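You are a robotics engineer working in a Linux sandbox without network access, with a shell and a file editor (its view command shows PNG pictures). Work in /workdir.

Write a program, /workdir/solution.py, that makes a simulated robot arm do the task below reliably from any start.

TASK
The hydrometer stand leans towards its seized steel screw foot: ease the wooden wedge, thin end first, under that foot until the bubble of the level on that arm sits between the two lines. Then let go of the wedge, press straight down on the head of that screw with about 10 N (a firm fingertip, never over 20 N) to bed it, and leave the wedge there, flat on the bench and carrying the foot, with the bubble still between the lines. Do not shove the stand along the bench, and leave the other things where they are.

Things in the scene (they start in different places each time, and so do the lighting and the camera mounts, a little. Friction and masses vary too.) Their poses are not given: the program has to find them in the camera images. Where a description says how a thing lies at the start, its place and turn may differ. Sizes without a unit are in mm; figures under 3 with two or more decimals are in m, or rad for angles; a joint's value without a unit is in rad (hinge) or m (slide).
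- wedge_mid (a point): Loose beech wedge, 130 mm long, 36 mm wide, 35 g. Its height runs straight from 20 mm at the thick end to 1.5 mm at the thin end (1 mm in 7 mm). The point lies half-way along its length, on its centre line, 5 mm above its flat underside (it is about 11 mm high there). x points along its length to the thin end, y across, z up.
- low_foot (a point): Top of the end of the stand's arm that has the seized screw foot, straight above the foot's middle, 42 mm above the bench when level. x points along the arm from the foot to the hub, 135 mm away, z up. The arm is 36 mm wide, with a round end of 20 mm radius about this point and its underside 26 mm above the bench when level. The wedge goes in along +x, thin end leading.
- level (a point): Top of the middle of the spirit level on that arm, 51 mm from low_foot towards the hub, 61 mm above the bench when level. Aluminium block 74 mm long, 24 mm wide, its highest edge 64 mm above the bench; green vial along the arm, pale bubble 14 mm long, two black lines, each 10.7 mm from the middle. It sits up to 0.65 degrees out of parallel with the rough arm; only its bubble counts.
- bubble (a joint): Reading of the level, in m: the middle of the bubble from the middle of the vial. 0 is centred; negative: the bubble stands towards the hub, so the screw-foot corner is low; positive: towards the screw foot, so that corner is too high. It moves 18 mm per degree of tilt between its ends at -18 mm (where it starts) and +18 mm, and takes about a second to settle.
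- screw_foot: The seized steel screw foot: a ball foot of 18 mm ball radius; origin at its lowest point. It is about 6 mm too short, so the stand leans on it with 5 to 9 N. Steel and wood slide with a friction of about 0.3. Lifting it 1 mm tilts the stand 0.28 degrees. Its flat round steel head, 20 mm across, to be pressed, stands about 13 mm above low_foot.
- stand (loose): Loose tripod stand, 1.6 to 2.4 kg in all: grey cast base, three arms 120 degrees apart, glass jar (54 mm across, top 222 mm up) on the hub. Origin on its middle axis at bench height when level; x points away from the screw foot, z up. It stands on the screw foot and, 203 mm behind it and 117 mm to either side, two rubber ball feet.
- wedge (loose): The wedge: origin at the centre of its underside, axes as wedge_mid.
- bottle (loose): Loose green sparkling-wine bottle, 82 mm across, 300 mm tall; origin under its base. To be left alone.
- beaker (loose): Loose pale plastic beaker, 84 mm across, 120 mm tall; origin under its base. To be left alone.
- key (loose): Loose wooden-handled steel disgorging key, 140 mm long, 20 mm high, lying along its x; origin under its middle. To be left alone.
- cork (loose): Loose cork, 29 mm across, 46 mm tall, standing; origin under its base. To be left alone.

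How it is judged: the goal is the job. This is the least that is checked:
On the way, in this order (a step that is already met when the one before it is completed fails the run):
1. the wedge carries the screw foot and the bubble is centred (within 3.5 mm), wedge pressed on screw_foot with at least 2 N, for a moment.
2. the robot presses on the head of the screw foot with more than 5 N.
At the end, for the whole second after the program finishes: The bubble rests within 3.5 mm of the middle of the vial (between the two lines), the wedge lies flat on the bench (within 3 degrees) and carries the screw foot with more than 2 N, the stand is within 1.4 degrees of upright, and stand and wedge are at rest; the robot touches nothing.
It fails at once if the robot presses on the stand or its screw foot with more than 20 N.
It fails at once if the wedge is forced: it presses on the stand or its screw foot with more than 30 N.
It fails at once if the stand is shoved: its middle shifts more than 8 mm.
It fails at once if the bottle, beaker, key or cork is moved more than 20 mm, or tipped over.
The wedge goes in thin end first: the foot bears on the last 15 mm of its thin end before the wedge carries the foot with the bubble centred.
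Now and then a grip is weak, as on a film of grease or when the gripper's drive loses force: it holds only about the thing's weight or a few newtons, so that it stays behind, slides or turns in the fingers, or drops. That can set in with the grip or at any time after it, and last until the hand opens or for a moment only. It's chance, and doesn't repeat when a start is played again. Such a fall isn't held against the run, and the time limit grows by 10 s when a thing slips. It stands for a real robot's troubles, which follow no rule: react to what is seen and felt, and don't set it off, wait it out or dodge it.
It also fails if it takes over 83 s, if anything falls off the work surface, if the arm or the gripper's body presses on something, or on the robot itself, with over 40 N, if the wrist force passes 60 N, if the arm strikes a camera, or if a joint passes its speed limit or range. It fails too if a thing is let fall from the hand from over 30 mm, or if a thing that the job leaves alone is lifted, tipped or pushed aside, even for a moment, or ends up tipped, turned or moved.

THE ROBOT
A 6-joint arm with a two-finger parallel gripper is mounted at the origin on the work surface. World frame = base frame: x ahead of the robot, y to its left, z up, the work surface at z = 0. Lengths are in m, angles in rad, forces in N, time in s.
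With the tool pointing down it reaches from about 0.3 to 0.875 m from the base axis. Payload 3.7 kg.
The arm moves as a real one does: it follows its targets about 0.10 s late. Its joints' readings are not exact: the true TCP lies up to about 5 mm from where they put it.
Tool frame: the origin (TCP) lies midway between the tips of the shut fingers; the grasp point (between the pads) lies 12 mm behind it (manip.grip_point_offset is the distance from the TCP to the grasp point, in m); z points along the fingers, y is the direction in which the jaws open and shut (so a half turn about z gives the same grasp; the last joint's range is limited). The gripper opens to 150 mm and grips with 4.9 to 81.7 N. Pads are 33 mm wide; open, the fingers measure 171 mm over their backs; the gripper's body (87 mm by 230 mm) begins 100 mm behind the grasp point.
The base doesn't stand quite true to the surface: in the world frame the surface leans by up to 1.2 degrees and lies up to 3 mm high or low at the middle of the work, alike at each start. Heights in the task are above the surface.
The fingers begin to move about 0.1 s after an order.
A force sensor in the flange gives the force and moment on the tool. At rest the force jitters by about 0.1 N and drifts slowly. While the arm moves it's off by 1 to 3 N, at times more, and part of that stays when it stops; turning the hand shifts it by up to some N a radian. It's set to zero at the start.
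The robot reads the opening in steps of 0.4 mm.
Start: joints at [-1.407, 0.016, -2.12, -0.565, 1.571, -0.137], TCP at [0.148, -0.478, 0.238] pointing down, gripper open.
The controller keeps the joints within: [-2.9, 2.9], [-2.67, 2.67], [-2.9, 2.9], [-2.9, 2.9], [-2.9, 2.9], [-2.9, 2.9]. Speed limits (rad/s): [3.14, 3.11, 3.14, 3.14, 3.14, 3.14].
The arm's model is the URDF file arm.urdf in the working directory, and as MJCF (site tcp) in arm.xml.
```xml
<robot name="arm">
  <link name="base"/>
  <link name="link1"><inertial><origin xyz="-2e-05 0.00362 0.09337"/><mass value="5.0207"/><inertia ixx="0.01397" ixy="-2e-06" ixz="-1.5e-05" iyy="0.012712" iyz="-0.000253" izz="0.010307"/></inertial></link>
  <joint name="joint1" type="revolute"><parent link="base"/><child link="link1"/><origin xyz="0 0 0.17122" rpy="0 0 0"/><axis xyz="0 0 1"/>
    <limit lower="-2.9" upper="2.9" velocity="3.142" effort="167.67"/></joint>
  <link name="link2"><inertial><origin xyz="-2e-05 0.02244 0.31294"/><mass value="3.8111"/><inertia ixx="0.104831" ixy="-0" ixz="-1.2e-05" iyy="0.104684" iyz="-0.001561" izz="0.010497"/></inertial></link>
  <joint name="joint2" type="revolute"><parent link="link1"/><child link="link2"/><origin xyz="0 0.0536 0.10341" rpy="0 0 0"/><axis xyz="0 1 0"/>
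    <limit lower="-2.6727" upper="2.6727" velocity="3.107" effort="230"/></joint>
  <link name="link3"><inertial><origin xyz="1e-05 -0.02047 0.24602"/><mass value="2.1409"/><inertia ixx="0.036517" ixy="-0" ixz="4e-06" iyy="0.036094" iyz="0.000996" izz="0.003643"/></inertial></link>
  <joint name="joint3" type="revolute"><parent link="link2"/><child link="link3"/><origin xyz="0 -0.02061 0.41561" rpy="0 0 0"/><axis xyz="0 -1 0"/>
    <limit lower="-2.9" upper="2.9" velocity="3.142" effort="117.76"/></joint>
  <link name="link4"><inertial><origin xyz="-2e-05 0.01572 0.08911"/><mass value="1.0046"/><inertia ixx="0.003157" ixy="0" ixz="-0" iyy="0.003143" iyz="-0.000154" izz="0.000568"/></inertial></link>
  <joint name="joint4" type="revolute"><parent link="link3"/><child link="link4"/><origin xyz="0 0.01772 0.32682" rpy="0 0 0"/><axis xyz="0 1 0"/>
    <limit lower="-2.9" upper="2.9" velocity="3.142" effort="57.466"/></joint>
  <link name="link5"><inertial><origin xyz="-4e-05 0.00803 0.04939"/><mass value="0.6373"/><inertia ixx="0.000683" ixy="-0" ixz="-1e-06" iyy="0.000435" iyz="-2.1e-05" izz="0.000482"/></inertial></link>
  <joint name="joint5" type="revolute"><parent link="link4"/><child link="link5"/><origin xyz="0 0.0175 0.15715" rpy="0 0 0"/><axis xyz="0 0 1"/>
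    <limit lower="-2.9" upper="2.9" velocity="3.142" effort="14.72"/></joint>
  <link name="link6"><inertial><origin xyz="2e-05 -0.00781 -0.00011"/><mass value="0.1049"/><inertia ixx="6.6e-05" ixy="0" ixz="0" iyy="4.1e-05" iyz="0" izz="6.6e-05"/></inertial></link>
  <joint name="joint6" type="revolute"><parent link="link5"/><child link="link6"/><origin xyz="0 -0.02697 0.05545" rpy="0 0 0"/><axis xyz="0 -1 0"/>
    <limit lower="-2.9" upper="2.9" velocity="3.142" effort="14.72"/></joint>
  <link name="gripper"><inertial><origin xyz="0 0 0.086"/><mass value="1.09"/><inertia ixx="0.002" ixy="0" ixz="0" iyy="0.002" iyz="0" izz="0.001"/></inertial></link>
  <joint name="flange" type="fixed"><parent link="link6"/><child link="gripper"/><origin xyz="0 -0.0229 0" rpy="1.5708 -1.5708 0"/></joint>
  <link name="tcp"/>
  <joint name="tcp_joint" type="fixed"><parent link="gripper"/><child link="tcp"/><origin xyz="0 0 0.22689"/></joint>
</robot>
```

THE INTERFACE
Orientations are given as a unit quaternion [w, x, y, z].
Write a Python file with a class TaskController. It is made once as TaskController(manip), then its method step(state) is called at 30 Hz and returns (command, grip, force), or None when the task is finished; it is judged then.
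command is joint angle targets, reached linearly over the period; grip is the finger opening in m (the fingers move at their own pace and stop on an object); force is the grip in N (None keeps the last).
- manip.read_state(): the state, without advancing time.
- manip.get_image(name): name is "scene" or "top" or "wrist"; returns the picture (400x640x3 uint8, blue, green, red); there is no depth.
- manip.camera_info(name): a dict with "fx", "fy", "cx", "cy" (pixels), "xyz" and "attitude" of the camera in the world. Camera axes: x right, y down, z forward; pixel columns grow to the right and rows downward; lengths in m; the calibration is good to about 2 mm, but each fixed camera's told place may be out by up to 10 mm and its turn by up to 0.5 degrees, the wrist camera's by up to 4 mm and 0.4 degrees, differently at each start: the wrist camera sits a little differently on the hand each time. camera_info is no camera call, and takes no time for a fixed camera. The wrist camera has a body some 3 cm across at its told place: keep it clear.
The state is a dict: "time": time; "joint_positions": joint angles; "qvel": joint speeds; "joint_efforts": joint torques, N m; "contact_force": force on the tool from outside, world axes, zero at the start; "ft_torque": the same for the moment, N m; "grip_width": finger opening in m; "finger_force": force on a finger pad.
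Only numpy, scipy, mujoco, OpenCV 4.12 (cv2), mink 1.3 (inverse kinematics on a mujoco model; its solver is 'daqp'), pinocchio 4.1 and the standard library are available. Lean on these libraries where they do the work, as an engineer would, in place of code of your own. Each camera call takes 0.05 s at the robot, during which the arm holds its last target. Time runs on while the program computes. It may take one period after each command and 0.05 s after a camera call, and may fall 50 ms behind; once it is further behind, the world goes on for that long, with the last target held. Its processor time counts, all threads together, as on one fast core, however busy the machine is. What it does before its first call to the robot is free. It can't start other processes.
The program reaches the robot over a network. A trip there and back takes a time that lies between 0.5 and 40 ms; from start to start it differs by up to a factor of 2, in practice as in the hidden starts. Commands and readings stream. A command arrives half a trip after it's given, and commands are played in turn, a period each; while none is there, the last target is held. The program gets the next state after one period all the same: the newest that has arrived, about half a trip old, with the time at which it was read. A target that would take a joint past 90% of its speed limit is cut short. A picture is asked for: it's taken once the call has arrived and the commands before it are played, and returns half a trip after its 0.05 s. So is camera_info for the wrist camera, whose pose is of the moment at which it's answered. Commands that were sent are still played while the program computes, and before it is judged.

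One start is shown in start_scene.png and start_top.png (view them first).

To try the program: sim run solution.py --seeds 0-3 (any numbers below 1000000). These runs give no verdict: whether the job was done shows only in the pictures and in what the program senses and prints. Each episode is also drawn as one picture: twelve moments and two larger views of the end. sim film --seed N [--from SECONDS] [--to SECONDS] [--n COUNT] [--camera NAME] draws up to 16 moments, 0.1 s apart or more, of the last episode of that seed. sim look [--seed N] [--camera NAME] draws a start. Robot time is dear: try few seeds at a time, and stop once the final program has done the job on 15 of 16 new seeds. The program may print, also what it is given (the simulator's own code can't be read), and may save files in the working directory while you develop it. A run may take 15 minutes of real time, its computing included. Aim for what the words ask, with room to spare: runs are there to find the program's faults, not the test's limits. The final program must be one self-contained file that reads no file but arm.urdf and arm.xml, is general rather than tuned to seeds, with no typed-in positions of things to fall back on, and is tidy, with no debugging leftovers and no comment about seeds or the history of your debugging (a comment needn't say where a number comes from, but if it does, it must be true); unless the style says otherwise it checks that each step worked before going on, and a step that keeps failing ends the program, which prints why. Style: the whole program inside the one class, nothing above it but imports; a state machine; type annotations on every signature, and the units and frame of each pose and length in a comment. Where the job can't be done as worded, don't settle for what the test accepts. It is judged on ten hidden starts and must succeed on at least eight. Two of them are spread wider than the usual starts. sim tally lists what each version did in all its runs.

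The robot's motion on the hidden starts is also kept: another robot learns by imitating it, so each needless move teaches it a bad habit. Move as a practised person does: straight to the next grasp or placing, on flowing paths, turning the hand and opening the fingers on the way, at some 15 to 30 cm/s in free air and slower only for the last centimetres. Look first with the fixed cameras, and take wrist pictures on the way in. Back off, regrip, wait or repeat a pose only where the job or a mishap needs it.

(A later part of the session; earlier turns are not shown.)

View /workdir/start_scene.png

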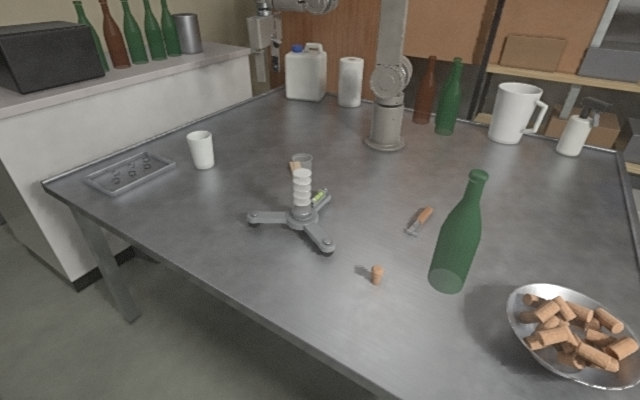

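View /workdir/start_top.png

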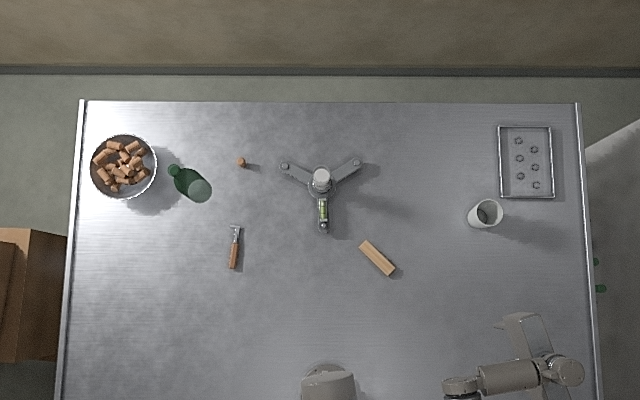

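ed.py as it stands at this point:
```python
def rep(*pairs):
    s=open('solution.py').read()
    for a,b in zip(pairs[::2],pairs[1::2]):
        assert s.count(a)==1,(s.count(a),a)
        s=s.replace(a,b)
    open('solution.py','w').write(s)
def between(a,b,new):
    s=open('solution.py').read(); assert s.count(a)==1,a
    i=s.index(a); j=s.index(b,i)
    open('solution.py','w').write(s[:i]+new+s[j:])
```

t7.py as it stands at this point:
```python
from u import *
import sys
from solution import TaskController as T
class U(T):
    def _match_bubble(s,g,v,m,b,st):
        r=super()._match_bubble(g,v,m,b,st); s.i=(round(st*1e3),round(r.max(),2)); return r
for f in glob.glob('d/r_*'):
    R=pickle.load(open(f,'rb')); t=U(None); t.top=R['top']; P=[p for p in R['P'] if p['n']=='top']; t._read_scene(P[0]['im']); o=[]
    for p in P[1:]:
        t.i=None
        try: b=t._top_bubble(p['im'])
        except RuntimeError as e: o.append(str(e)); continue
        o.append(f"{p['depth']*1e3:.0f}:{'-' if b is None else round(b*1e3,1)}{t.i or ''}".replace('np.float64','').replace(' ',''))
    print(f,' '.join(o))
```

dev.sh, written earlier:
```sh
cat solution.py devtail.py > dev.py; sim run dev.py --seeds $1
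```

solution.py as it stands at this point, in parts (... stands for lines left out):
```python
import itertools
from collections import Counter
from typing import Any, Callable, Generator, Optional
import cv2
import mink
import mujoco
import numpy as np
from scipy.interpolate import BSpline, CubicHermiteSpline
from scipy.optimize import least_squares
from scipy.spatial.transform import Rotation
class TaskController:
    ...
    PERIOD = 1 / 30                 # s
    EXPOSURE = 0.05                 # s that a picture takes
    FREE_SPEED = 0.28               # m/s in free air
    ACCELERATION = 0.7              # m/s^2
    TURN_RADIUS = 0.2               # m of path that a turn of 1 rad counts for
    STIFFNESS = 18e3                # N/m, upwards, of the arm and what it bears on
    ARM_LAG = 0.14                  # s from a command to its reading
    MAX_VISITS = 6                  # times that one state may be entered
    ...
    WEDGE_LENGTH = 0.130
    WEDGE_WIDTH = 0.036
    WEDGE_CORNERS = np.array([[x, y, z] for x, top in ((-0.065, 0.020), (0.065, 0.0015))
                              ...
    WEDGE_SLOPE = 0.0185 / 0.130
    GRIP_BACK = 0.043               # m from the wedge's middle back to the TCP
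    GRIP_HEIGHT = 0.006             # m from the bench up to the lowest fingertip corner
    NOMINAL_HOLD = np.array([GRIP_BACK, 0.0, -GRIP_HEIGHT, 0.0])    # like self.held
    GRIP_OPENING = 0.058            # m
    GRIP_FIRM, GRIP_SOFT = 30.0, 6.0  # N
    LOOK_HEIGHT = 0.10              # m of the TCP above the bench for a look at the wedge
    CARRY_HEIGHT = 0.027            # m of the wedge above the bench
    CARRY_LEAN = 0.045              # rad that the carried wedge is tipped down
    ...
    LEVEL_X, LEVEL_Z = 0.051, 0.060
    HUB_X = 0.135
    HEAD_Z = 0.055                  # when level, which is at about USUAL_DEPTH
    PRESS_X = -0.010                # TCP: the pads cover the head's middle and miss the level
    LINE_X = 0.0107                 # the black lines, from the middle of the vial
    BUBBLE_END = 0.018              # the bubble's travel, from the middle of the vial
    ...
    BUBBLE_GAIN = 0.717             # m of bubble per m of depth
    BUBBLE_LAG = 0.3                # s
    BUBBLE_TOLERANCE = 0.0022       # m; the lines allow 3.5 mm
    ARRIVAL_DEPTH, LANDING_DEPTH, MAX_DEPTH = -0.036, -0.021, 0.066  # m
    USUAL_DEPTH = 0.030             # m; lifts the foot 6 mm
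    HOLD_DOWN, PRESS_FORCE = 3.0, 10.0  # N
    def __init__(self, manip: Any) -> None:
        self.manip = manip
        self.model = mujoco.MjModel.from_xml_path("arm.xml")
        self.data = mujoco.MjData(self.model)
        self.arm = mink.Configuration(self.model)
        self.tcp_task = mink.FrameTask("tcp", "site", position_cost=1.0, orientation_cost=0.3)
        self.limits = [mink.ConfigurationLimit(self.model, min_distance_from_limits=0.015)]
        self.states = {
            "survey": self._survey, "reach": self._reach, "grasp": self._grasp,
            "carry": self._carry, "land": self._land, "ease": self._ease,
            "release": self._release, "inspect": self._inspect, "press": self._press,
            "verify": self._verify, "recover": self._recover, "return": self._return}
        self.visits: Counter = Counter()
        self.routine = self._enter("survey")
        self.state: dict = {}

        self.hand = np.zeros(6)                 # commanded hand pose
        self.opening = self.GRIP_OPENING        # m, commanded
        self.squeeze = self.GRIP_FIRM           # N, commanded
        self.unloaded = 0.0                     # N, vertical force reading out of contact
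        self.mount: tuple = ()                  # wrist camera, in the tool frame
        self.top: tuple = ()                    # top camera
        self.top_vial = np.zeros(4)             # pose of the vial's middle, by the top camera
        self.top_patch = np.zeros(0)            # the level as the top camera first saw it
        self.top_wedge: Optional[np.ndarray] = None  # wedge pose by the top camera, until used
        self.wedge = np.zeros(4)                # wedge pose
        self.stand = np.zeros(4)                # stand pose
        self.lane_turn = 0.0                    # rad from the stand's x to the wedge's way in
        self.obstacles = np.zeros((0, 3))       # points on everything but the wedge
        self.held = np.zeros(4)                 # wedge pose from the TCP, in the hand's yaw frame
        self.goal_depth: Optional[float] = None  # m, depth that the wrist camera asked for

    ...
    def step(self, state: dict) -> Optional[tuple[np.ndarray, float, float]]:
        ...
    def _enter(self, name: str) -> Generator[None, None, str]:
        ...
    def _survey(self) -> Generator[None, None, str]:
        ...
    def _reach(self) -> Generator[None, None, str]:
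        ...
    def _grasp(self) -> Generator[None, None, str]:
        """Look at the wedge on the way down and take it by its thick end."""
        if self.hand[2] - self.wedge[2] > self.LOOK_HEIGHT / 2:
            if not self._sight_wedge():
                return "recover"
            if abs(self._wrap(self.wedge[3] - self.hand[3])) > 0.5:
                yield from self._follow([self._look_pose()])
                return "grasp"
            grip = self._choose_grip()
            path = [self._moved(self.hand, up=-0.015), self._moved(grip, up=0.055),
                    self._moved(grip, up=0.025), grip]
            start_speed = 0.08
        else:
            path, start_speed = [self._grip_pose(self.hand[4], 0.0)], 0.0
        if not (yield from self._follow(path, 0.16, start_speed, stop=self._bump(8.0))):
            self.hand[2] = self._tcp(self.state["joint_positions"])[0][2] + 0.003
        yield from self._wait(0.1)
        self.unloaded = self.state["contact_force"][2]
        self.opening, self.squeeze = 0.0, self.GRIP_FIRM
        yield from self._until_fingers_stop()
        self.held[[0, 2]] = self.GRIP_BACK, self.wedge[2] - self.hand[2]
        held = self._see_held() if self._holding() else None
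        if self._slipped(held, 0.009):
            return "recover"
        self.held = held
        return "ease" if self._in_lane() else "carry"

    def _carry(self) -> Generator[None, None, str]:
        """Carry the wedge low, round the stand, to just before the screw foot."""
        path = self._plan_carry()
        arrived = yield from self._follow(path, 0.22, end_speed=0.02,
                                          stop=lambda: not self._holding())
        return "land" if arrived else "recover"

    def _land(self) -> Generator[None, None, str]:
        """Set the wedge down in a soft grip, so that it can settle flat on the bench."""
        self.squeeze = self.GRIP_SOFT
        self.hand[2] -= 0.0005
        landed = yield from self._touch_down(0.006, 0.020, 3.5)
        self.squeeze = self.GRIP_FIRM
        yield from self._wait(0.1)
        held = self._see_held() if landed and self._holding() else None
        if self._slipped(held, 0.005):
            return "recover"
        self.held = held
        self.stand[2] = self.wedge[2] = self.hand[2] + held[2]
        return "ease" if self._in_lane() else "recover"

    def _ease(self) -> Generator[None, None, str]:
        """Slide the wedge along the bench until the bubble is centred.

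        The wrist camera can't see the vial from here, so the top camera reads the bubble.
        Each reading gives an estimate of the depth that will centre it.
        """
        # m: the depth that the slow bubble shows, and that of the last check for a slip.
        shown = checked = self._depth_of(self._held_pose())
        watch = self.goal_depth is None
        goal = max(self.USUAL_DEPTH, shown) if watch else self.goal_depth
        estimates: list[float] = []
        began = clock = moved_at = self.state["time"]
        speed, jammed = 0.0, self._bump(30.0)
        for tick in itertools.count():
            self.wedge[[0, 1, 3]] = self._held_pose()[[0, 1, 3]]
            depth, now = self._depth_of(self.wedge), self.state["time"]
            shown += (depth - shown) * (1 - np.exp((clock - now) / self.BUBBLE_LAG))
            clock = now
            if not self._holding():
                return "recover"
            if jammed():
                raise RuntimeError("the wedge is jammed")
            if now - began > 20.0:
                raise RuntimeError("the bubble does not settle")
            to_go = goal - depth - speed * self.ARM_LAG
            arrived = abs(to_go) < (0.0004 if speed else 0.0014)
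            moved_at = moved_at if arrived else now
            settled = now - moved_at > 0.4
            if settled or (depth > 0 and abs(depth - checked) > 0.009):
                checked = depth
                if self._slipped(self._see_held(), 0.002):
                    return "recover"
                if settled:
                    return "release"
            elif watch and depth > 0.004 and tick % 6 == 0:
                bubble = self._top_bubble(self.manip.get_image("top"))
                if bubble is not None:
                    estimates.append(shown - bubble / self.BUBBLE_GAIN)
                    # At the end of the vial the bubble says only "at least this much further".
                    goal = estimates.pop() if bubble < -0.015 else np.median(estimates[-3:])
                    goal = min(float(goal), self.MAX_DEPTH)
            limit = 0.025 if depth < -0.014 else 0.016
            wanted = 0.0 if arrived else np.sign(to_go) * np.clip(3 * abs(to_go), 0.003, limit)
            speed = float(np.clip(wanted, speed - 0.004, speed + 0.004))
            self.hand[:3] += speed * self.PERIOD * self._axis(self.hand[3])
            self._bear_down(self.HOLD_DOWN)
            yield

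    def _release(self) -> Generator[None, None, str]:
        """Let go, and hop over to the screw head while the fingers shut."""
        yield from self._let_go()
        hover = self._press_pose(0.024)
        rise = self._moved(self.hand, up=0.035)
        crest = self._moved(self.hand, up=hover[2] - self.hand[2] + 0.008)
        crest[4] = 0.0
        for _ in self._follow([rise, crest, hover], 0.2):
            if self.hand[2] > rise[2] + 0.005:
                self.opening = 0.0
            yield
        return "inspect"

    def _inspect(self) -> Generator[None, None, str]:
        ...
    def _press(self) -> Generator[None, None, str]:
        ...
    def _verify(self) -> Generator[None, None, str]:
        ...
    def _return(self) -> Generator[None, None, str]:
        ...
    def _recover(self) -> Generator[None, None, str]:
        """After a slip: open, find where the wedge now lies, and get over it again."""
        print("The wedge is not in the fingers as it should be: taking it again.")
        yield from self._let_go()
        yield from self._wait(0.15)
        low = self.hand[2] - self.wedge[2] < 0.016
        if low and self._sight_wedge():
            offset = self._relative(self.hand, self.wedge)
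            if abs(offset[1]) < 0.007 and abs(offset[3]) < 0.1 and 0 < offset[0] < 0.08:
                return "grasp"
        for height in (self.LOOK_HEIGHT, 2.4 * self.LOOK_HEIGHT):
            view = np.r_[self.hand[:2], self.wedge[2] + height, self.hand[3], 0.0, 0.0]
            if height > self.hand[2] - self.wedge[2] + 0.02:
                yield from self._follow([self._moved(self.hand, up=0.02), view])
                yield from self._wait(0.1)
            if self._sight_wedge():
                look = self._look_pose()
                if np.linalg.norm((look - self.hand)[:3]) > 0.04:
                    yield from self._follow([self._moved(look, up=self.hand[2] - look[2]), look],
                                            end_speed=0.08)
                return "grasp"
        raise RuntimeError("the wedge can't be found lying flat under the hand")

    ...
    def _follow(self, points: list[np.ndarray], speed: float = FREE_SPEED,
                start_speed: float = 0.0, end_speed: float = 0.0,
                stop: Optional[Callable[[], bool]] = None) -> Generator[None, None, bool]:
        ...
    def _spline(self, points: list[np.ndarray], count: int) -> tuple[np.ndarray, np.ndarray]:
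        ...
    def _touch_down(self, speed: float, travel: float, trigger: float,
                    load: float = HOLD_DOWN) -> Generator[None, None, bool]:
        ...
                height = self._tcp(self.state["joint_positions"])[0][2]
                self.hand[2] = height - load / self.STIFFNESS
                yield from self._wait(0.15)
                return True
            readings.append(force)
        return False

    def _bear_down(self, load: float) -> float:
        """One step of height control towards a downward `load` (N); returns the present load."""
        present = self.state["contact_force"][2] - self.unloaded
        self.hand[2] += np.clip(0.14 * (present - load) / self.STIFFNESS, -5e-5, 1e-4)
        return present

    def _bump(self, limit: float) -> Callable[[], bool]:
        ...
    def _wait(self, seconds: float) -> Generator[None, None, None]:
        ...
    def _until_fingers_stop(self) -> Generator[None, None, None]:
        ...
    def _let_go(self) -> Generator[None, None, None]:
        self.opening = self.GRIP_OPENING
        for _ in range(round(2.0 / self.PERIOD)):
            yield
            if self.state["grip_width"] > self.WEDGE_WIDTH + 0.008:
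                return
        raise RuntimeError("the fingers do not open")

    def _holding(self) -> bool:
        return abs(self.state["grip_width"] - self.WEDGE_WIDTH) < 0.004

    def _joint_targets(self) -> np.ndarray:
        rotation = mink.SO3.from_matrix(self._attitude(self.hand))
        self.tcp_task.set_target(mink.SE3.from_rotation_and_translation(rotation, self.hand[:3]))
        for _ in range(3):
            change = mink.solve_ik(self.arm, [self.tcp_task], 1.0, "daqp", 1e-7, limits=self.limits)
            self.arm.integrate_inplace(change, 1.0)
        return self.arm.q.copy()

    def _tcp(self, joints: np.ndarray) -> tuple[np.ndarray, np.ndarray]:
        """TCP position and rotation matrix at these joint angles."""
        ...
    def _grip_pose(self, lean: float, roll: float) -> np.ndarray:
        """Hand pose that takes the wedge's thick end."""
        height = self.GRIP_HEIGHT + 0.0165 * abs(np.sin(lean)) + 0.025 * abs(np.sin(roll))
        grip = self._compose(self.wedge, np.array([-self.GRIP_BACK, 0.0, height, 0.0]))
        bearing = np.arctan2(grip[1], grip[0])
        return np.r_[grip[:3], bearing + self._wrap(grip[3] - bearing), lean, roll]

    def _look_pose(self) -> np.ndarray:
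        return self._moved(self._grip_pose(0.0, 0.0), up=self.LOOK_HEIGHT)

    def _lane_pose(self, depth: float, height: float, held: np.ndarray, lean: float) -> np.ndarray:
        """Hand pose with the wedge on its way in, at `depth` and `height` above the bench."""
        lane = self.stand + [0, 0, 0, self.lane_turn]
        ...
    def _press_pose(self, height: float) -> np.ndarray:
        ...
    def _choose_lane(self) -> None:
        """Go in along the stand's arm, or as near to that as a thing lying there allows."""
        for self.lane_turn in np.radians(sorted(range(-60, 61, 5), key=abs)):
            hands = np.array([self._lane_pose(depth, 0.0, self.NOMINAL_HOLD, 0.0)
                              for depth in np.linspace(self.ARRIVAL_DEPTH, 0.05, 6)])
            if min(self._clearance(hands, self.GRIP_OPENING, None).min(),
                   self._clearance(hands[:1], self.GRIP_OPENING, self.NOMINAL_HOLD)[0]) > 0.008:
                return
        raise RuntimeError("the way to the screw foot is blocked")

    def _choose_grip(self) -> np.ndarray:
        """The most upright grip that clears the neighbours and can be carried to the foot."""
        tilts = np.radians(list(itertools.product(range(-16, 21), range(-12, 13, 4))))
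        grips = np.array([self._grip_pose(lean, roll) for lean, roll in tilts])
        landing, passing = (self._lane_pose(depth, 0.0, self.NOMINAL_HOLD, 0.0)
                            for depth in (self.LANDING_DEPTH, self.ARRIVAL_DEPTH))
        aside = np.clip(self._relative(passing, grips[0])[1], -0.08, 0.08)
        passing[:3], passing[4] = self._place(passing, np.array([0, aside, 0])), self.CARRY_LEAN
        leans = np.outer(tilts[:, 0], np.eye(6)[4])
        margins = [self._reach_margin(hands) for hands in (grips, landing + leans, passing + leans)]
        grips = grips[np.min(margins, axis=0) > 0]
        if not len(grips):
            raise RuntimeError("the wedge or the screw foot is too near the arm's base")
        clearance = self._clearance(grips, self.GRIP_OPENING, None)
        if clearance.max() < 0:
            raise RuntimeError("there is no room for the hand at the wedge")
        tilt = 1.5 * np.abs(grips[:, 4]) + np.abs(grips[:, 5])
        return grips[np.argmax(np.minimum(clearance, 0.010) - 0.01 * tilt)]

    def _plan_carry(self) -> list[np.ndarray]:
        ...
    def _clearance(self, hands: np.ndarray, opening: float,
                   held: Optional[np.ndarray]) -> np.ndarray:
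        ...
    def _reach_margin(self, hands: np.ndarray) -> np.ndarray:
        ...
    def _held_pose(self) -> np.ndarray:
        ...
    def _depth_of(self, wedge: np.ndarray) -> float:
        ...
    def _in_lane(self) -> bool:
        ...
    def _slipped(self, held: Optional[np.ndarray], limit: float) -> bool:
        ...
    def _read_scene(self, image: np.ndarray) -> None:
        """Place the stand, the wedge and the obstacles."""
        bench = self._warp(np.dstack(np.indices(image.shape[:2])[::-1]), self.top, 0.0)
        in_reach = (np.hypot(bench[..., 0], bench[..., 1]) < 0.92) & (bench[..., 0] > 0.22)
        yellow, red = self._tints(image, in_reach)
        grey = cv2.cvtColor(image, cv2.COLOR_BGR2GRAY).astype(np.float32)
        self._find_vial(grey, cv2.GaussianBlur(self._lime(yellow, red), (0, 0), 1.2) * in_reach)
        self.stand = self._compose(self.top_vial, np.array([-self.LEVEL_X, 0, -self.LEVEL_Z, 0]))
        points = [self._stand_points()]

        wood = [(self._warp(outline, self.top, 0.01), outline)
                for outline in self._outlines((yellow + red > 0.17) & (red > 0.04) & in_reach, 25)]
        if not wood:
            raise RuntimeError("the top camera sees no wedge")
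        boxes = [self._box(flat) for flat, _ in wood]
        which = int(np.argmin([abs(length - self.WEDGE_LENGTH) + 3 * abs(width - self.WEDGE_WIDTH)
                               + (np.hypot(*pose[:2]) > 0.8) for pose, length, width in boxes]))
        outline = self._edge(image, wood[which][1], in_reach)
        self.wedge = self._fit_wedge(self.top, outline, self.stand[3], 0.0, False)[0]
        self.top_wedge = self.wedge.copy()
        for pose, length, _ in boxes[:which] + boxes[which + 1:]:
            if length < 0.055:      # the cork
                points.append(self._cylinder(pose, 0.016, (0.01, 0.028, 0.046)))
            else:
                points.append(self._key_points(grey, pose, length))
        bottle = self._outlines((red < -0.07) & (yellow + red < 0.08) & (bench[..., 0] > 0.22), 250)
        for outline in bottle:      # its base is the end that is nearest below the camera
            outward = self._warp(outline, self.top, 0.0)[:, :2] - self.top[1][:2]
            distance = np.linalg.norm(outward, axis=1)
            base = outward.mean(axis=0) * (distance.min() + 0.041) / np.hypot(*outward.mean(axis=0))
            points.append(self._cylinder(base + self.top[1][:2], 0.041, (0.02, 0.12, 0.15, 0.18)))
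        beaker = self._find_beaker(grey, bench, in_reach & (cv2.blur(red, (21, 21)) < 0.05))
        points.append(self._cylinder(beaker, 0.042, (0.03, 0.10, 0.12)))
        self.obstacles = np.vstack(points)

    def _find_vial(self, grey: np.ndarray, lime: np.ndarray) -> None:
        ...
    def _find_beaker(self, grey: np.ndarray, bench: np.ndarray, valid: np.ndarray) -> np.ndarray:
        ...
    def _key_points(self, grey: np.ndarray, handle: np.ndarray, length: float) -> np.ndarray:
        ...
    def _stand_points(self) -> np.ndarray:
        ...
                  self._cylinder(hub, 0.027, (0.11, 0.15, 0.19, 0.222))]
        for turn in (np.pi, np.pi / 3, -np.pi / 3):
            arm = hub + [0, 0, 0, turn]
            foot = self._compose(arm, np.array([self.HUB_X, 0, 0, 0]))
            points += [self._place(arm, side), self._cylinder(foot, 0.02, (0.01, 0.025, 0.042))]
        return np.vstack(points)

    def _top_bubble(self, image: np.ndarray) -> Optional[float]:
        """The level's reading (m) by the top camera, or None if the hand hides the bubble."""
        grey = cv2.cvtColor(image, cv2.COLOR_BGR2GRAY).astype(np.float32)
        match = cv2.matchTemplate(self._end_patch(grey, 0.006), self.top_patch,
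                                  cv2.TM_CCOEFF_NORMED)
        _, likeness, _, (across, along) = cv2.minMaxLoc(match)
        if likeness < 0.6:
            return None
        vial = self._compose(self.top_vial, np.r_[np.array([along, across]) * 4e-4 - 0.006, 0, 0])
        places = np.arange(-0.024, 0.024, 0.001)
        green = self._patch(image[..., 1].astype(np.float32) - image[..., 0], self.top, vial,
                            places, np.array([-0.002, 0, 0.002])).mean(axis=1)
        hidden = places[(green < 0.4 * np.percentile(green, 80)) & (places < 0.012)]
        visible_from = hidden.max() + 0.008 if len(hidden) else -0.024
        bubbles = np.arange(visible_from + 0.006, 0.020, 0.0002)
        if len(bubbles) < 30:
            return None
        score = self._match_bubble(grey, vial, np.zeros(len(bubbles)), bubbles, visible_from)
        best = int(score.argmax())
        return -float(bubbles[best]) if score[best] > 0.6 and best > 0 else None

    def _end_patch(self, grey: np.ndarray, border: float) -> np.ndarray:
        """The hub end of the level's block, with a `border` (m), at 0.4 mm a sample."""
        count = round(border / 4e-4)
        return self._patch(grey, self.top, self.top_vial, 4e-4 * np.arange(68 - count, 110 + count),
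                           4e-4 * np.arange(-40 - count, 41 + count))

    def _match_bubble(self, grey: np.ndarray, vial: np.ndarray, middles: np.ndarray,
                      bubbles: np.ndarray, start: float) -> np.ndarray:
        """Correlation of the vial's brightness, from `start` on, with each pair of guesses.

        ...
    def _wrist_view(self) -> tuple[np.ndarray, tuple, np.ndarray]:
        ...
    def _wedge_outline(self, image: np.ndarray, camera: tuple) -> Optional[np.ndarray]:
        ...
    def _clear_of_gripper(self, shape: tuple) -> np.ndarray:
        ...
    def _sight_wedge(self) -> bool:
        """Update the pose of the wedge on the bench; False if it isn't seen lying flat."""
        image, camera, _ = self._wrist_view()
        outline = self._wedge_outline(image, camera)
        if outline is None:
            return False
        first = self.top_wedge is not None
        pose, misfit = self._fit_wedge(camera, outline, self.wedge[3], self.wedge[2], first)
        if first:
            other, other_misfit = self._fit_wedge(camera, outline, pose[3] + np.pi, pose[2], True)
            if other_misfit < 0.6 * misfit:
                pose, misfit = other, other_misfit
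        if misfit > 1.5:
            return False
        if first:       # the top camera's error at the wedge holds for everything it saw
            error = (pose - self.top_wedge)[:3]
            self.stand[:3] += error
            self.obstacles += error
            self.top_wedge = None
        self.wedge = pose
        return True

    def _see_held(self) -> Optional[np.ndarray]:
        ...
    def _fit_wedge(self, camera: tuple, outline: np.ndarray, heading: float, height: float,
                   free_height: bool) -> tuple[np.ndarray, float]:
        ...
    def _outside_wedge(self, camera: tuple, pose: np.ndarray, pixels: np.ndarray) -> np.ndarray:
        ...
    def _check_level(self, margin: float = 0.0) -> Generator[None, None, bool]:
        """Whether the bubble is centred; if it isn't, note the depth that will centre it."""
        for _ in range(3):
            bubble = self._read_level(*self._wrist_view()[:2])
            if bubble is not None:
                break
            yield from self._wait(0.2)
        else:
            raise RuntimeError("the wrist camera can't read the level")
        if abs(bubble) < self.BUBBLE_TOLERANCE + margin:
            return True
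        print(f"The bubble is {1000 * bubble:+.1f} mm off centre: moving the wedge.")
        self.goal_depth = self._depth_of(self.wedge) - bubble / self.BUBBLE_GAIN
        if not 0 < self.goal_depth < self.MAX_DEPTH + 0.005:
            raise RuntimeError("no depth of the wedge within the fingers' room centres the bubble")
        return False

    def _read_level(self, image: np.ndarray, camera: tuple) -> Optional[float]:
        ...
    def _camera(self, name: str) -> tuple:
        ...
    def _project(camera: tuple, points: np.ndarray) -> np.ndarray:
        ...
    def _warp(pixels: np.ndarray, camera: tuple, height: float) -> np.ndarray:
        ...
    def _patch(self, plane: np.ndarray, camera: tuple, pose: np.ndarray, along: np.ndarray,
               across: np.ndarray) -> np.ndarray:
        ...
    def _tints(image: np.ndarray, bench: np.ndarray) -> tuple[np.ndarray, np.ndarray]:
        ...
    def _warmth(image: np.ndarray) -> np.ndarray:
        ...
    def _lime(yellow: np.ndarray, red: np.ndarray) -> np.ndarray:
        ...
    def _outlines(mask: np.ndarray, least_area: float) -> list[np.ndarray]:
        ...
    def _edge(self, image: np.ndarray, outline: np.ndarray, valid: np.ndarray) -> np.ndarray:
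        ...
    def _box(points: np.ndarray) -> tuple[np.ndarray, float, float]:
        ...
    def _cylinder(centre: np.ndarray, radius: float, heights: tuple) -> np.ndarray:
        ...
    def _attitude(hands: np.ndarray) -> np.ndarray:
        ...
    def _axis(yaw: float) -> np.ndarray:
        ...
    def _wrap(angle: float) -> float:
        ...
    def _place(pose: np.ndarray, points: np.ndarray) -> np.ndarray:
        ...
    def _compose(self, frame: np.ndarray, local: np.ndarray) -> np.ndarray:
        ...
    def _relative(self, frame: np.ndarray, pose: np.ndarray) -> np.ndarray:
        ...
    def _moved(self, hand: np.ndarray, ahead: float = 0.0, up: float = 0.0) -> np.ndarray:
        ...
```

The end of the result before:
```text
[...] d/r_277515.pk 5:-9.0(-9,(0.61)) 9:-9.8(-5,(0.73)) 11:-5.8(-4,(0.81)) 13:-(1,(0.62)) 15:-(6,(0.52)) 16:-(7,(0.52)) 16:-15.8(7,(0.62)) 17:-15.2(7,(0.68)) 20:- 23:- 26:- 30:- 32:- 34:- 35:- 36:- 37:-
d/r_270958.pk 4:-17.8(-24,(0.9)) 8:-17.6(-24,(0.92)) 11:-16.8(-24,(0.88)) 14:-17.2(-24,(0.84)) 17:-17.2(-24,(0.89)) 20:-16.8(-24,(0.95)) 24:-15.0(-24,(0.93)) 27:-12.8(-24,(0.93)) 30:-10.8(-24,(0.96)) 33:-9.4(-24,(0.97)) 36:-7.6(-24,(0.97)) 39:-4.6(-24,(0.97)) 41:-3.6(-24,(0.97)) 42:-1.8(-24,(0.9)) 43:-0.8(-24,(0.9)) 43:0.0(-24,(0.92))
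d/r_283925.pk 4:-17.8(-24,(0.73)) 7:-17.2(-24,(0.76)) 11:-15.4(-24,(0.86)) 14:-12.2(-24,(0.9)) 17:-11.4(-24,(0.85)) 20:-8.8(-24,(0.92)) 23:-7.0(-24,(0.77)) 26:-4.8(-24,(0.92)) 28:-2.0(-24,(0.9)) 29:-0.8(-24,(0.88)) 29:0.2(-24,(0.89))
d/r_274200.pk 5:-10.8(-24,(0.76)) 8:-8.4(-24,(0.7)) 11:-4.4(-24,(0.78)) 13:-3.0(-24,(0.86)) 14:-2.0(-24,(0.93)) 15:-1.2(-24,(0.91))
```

```bash
cd /workdir; cat > e10.py <<'E'
from ed import *
between('    def _top_bubble','    def _end_patch','''    def _top_bubble(self, image: np.ndarray) -> Optional[float]:
        """The level's reading (m) by the top camera, or None if the hand hides the bubble."""
        grey = cv2.cvtColor(image, cv2.COLOR_BGR2GRAY).astype(np.float32)
        match = cv2.matchTemplate(self._end_patch(grey, 0.008), self.top_patch,
                                  cv2.TM_CCOEFF_NORMED)
        _, likeness, _, (across, along) = cv2.minMaxLoc(match)
        shift = np.array([along, across]) * 4e-4 - 0.008    # m; tilting gives about 2 mm along
        vial = self._compose(self.top_vial, np.r_[shift, 0, 0])
        places = np.arange(-0.024, 0.0121, 0.001)
        hidden = places[self._green(image, vial, places) < 0.35 * self.top_green]
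        visible_from = hidden.max() + 0.008 if len(hidden) else -0.024
        if likeness < 0.6 or visible_from > 0.004:
            return None
        if likeness > 0.85 and np.hypot(shift[0] - 0.002, shift[1]) > 0.005:
            raise RuntimeError("the stand slides instead of rising")
        bubbles = np.arange(visible_from + 0.006, 0.020, 0.0002)
        score = self._match_bubble(grey, vial, np.zeros(len(bubbles)), bubbles, visible_from)
        best = int(score.argmax())
        return -float(bubbles[best]) if score[best] > 0.68 and best > 0 else None

    def _green(self, image: np.ndarray, vial: np.ndarray, places: np.ndarray) -> np.ndarray:
        """Green less blue in a top picture at these places (m) along the vial."""
        plane = image[..., 1].astype(np.float32) - image[..., 0]
        return self._patch(plane, self.top, vial, places, np.array([-0.002, 0, 0.002])).mean(axis=1)

''')
between('''        if self.hand[2] - self.wedge[2] > self.LOOK_HEIGHT / 2:''','    def _carry','''        if self.hand[2] - self.wedge[2] > self.LOOK_HEIGHT / 2:
            if not self._sight_wedge():
                return "recover"
            if abs(self._wrap(self.wedge[3] - self.hand[3])) > 0.5:
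                yield from self._follow([self._look_pose()])
                return "grasp"
            grip = self._choose_grip()
            path = [self._moved(self.hand, up=-0.015), self._moved(grip, up=0.055),
                    self._moved(grip, up=0.025), grip]
            start_speed = 0.08
        else:
            path, start_speed = [self._grip_pose(*self.hand[4:])], 0.0
        before = self.state["contact_force"][2]
        if not (yield from self._follow(path, 0.16, start_speed,
                                        stop=lambda: self.state["contact_force"][2] > before + 8)):
            self.hand[2] = self._tcp(self.state["joint_positions"])[0][2] + 0.003
        yield from self._wait(0.1)
        if self.height_in_doubt or self.hand[5]:    # a rolled grip has no height to spare
            yield from self._feel_for_bench()
        self.unloaded = self.state["contact_force"][2]
        self.opening, self.squeeze = 0.0, self.GRIP_FIRM
        yield from self._until_fingers_stop()
        self.height_in_doubt = not self._holding()
        self.held[[0, 2]] = self.GRIP_BACK, self.wedge[2] - self.hand[2]
        held = self._see_held() if self._gripping() else None
        if self._slipped(held, 0.009):
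            return "recover"
        self.held = held
        return "ease" if self._in_lane() else "carry"

''')
between('        self.hand[2] -= 0.0005\n','    def _ease','''        landed = yield from self._touch_down(0.006, 0.020, 3.5)
        self.squeeze = self.GRIP_FIRM
        yield from self._wait(0.2)
        self.wedge = self._held_pose() * [1, 1, 0, 1] + [0, 0, self.wedge[2], 0]
        held = self._see_held() if landed and self._gripping() else None
        if self._slipped(held, 0.005):
            return "recover"
        self.held = held
        self.stand[2] = self.wedge[2] = max(self.wedge[2], self.hand[2] + held[2])
        return "ease" if self._in_lane() else "recover"

''')
rep('''        self.wedge = self._held_pose() * [1, 1, 0, 1] + [0, 0, self.wedge[2], 0]
''','',
'''        speed, jammed = 0.0, self._bump(30.0)
''','''        speed, push, at_rest = 0.0, 0.0, self.state["contact_force"].copy()
''',
'''            if not self._holding():
                return "recover"
            if jammed():
''','''            if not self._gripping():
                return "recover"
            last_push, push = push, (at_rest - self.state["contact_force"]) @ forward
            if push > 24.0:
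''',
'''        watch = self.goal_depth is None
''','''        watch, forward = self.goal_depth is None, self._axis(self.hand[3])
''',
'''                if bubble is not None:
                    estimates.append(shown - bubble / self.BUBBLE_GAIN)
                    # At the end of the vial the bubble says only "at least this much further".
                    goal = estimates.pop() if bubble < -0.015 else np.median(estimates[-3:])
                    goal = min(float(goal), self.MAX_DEPTH)
            limit = 0.025 if depth < -0.014 else 0.016
''','''                if bubble is not None and bubble > -0.015:
                    estimates.append(shown - bubble / self.BUBBLE_GAIN)
                    goal = min(float(np.median(estimates[-3:])), self.MAX_DEPTH)
                elif bubble is not None and not estimates:  # still at its end: at least this far
                    goal = min(shown - bubble / self.BUBBLE_GAIN, self.MAX_DEPTH)
            limit = 0.010 if -0.011 < depth < -0.001 else 0.018     # gently under the foot
''',
'''            self.hand[:3] += speed * self.PERIOD * self._axis(self.hand[3])
''','''            self.hand[:3] += speed * self.PERIOD * forward
            self.hand[2] += self.SAG * (push - last_push)
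''',
'''    ARM_LAG =''','''    SAG = 5e-5                      # m that the TCP dips for each N that it pushes forward
    ARM_LAG =''',
'-5e-5, 1e-4)','-5e-5, 2e-4)',
'''    def _holding(self) -> bool:
        return abs(self.state["grip_width"] - self.WEDGE_WIDTH) < 0.004
''','''    def _holding(self) -> bool:
        """Whether the wedge is between the fingers."""
        return abs(self.state["grip_width"] - self.WEDGE_WIDTH) < 0.004

    def _gripping(self) -> bool:
        """Whether the wedge is also squeezed hard enough to be pushed."""
        return self._holding() and self.state["finger_force"] > self.GRIP_FIRM / 3
''',
'''    def _bear_down''','''    def _feel_for_bench(self) -> Generator[None, None, None]:
        """Lower the open fingers until one touches the bench, and hold them just clear of it."""
        if not (yield from self._touch_down(0.005, 0.016, 2.5, 0.0)):
            raise RuntimeError("the fingers do not find the bench")
        self.stand[2] = self.wedge[2] = self.hand[2] - self._finger_drop(*self.hand[4:])
        self.hand[2] += 0.001 if self.hand[5] else 0.004
        yield from self._wait(0.2)

    def _bear_down''',
'''        height = self.GRIP_HEIGHT + 0.0165 * abs(np.sin(lean)) + 0.025 * abs(np.sin(roll))
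        grip = self._compose(self.wedge, np.array([-self.GRIP_BACK, 0.0, height, 0.0]))
''','''        height = self.GRIP_HEIGHT + self._finger_drop(lean, roll)
        grip = self._compose(self.wedge, np.array([-self.GRIP_BACK, -self.held[1], height, 0.0]))
''',
'''    def _look_pose''','''    def _finger_drop(self, lean: float, roll: float) -> float:
        """How far (m) the lowest corner of the open fingers lies below the TCP."""
        return 0.0165 * abs(np.sin(lean)) + (self.GRIP_OPENING / 2 + 0.006) * abs(np.sin(roll))

    def _look_pose''',
'''        clearance = self._clearance(grips, self.GRIP_OPENING, None)
''','''        lowest = grips - np.outer(grips[:, 5] != 0, [0, 0, self.GRIP_HEIGHT, 0, 0, 0])
        clearance = self._clearance(lowest, self.GRIP_OPENING, None)
''',
'range(-60, 61, 5)','range(-25, 26, 5)',
'''as a thing lying there allows."""''','''as a thing lying there allows.

        The turn is kept small, as a push from the side slews the stand instead of lifting it.
        """''',
'''        self.top_patch = np.zeros(0) ''','''        self.top_green = 0.0                    # the vial's green less blue, by the top camera
        self.top_patch = np.zeros(0) ''',
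'''        self.goal_depth: Opt''','''        self.height_in_doubt = False            # whether the bench must be felt for at the wedge
        self.goal_depth: Opt''',
'''        points = [self._stand_points()]
''','''        self.top_green = self._green(image, self.top_vial, np.linspace(-0.015, 0, 5)).mean()
        points = [self._stand_points()]
''',
'''            self.top_wedge = None
''','''            self.top_wedge = None
            seen = self._box(self._warp(outline, camera, pose[2] + 0.012))[1]
            self.height_in_doubt = seen < self.WEDGE_LENGTH - 0.012    # its length gives the range
''',
'''        yield from self._let_go()
        yield from self._wait(0.15)
        low = self.hand[2] - self.wedge[2] < 0.016
''','''        self.hand[2] += 0.001
        yield from self._let_go()
        yield from self._wait(0.15)
        low = self.hand[2] - self.wedge[2] < 0.016 and not self.height_in_doubt
''')
E
python3 e10.py; python3 t7.py | cut -c1-400 | grep -E '317474|279797|277515'; OMP_NUM_THREADS=1 python3 t3.py 183 219 21 | grep -E '^(lean|roll|gcl|npts|[0-9])'; for s in 179 188 222 56; do sh dev.sh $s | grep -v -E 'drawn|^1 run'; done
```

```text
d/r_317474.pk 4:-19.2(-24,(0.95)) the stand slides instead of rising the stand slides instead of rising the stand slides instead of rising 17:-20.0(-24,(0.75)) 20:-0.0(-9,(0.85)) 23:- 27:- 30:- 33:- 35:- 37:- 38:- 38:-
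d/r_279797.pk 7:-18.4(-24,(0.96)) 11:-18.2(-24,(0.92)) 13:-18.4(-16,(0.94)) 17:-18.6(-12,(0.95)) 20:-17.8(-9,(0.94)) 23:-18.0(-5,(0.95)) 27:-17.4(0,(0.98)) 31:- 34:- 41:- 44:- 48:- 49:- 52:- 59:- 62:- 64:- 65:- 66:-
d/r_277515.pk the stand slides instead of rising the stand slides instead of rising the stand slides instead of rising the stand slides instead of rising 15:- 16:- 16:- 17:- 20:- 23:- 26:- 30:- 32:- 34:- 35:- 36:- 37:-
183 the way to the screw foot is blocked
lean [-8.  0.  0.  0.  5. 11. 20.] [207.  72.   0. 259.  37.  38.] [-8. -2.  0.  0.  0.  0.]
roll [-12.  -8.   0.   0.   0.   4.   8.] [ 56. 131.  83. 166. 173.  72.] [-12. -12. -12.  -8.  -8.  -8.]
gcl [0.0005 0.0114 0.0218 0.0994 1.     1.     1.    ] [219.  56. 207. 150. 121.  91.] [0.0005 0.0077 0.0098 0.0112 0.0113 0.0113]
npts [-0.4363  0.     -0.      0.      0.     -0.      0.    ] [219. 249. 250. 251. 252. 253.] [-0.4363 -0.     -0.     -0.     -0.     -0.    ]
seed 179: ran (29.0 s, 0.16 s of it while the program computed)
  peaks (forces smoothed over 0.04 s; joint_speed as a share of its limit): {'wrist_N': 19.17, 'joint_speed': 0.36}
  printed:
    carry hand [ 5.4510e-01  2.2670e-01 -4.0000e-04 -1.0802e+00  0.0000e+00  0.0000e+00] held [ 0.0412  0.0004 -0.004   0.    ] wz -0.0044
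    ease hand [ 0.438   0.1592 -0.0011 -0.1715  0.015   0.    ] held [ 0.0414 -0.     -0.004   0.    ] wz -0.0044
    The wedge is not in the fingers as it should be: taking it again.
    ease hand [ 0.4767  0.1527  0.0018 -0.1667  0.015   0.    ] held [ 0.0428 -0.0001 -0.0062  0.    ] wz -0.0044
    level -11.5 stand fix [ 1.   1.7  0.  36. ] depth 28.5 aside 0.3
    The bubble is -11.5 mm off centre: moving the wedge.
    ease hand [ 0.4861  0.1524  0.0016 -0.1667  0.      0.    ] held [ 0.043 -0.    -0.006  0.   ] wz -0.0044
    level -0.4 stand fix [ 0.4  0.6  0.  -5.4] depth 43.7 aside -0.1
    level -0.9 stand fix [-0.3  0.2  0.  -1.3] depth 44.1 aside 0.2
    Done: the wedge carries the foot, the screw is bedded and the bubble is centred.
    reach@0.2 grasp@3.6 H-1.8 carry@7.6 land@9.4 H0.2 ease@11.0 H-0.2 (5:-) (9:-) H-0.2 (14:-) (17:-) H-2.0 recover@14.4 grasp@14.8 H-0.2 ease@15.5 (20:-) (20:-) (22:-) (26:-) (28:-) (29:-) H0.0 (29:-) (29:-) H0.0 release@17.6 inspect@18.7 return@18.7 grasp@19.7 H0.0 ease@20.4 H-0.2 H0.0 release@22.4 inspect@23.5 press@23.5 verify@27.6
    grasp Fz [-1.3  6.8] dFxy 4.4; carry Fz [-4.8  0.6] dFxy 5.1; land Fz [-1.   6.8] dFxy 2.2; ease Fz [-1.9 17.2] dFxy 10.9; press Fz [-1.8 10. ] dFxy 6.3; headerr -0.8 shove -1.2 id 301998
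seed 188: ran (23.14 s, 0.1 s of it while the program computed)
  peaks (forces smoothed over 0.04 s; joint_speed as a share of its limit): {'wrist_N': 28.9, 'joint_speed': 0.25}
  printed:
    carry hand [ 0.3895  0.3406  0.0033 -0.1927  0.2094  0.1396] held [ 0.0432 -0.0018 -0.0093  0.    ] wz -0.006
    ease hand [ 0.2941 -0.0147  0.0016 -0.0272  0.2244  0.    ] held [ 0.0412 -0.0018 -0.0093  0.    ] wz -0.006
    level 0.4 stand fix [ 4.9  0.7 -0.  32.9] depth 32.9 aside 0.7
    level -0.2 stand fix [-0.1  0.2  0.  -3. ] depth 33.0 aside 0.8
    Done: the wedge carries the foot, the screw is bedded and the bubble is centred.
    reach@0.2 grasp@3.8 H0.2 carry@7.2 land@9.4 H-2.0 ease@11.1 H-0.2 (6:-) H-0.2 (11:-) (14:-18.4) (17:-17.4) H-0.2 (21:-14.6) (24:-12.0) (28:-) H-0.2 (33:-) (35:-) (37:-) (37:-) (38:-) (38:-) H-0.2 release@17.1 inspect@18.3 press@18.3 verify@21.8
    grasp Fz [-0.8  7.7] dFxy 3.7; carry Fz [-2.3  0.8] dFxy 3.3; land Fz [-3.9  3.5] dFxy 1.9; ease Fz [-5.2 23. ] dFxy 16.9; press Fz [-2.2 10.2] dFxy 5.7; headerr 1.2 shove 0.4 id 280876
seed 222: ran (26.56 s, 0.16 s of it while the program computed)
  peaks (forces smoothed over 0.04 s; joint_speed as a share of its limit): {'wrist_N': 11.2, 'joint_speed': 0.31}
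  printed:
    carry hand [ 0.5508  0.3864  0.0044 -0.4285  0.2094  0.    ] held [ 0.0422 -0.0046 -0.0094  0.    ] wz -0.0051
    ease hand [ 0.3387 -0.0635  0.0048  0.4653  0.2244  0.    ] held [ 0.0424 -0.004  -0.0094  0.    ] wz -0.0046
    level -2.9 stand fix [  2.6  -1.7  -0.  -12.5] depth 42.1 aside -1.9
    The bubble is -2.9 mm off centre: moving the wedge.
    ease hand [ 0.3969 -0.0347  0.0022  0.4653  0.0524  0.    ] held [ 0.0438 -0.004  -0.0069  0.    ] wz -0.0046
    level -0.8 stand fix [ 0.5  0.3  0.  -1.4] depth 45.3 aside -1.4
    level -1.3 stand fix [-0.3  0.5  0.  -2.9] depth 45.5 aside -0.9
    Done: the wedge carries the foot, the screw is bedded and the bubble is centred.
    reach@0.2 grasp@4.2 H-0.8 carry@5.5 land@8.7 H0.2 ease@10.0 H0.0 (6:-18.4) H-0.2 (13:-18.6) (16:-18.4) H0.0 (20:-17.8) (24:-18.0) H-0.2 (32:-) (36:-) H0.0 (39:-) (42:-) (43:-) (44:-) (45:-) H0.0 release@16.2 inspect@17.4 return@17.4 grasp@18.2 H0.8 ease@18.9 H0.0 release@20.2 inspect@21.4 press@21.4 verify@25.2
    grasp Fz [-0.8  2.1] dFxy 4.5; carry Fz [-1.1  1.6] dFxy 3.3; land Fz [-0.6  6.9] dFxy 2.8; ease Fz [-1.7 10. ] dFxy 9.0; press Fz [-1.8 10. ] dFxy 5.6; headerr -0.4 shove 0.4 id 279797
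seed 56: ran (22.94 s, 0.11 s of it while the program computed)
  peaks (forces smoothed over 0.04 s; joint_speed as a share of its limit): {'wrist_N': 13.86, 'joint_speed': 0.35}
  printed:
    carry hand [ 0.5646 -0.3908  0.0066  0.1141  0.     -0.2094] held [ 0.043  -0.0013 -0.0083  0.    ] wz -0.0017
    ease hand [ 0.3825 -0.0718  0.0008  0.2687  0.015   0.    ] held [ 0.0412 -0.0028 -0.0083  0.    ] wz -0.0017
    level 1.5 stand fix [ 1.4 -1.8  0.  -0.9] depth 42.4 aside -0.2
    level 0.8 stand fix [-0.1  0.3  0.  -2.9] depth 42.6 aside 0.1
    Done: the wedge carries the foot, the screw is bedded and the bubble is centred.
    reach@0.2 grasp@2.5 H0.0 carry@5.0 land@7.2 H-1.8 ease@9.6 H-0.2 (7:-19.0) H-0.2 (11:-19.6) (14:-19.8) (17:-19.2) H-0.2 (21:-18.8) (25:-16.4) H-0.2 (32:-11.2) (35:-9.6) H-0.2 (39:-6.0) (41:-4.0) (43:-2.2) (43:-1.0) (44:-0.2) H-0.2 release@16.0 inspect@17.1 press@17.1 verify@21.6
    grasp Fz [-1.1  5.7] dFxy 4.7; carry Fz [-1.4  2.8] dFxy 2.1; land Fz [-3.6  4.9] dFxy 1.9; ease Fz [-2.1 11.5] dFxy 12.4; press Fz [-2.5 10.2] dFxy 6.3; headerr -3.0 shove 0.5 id 302432
```

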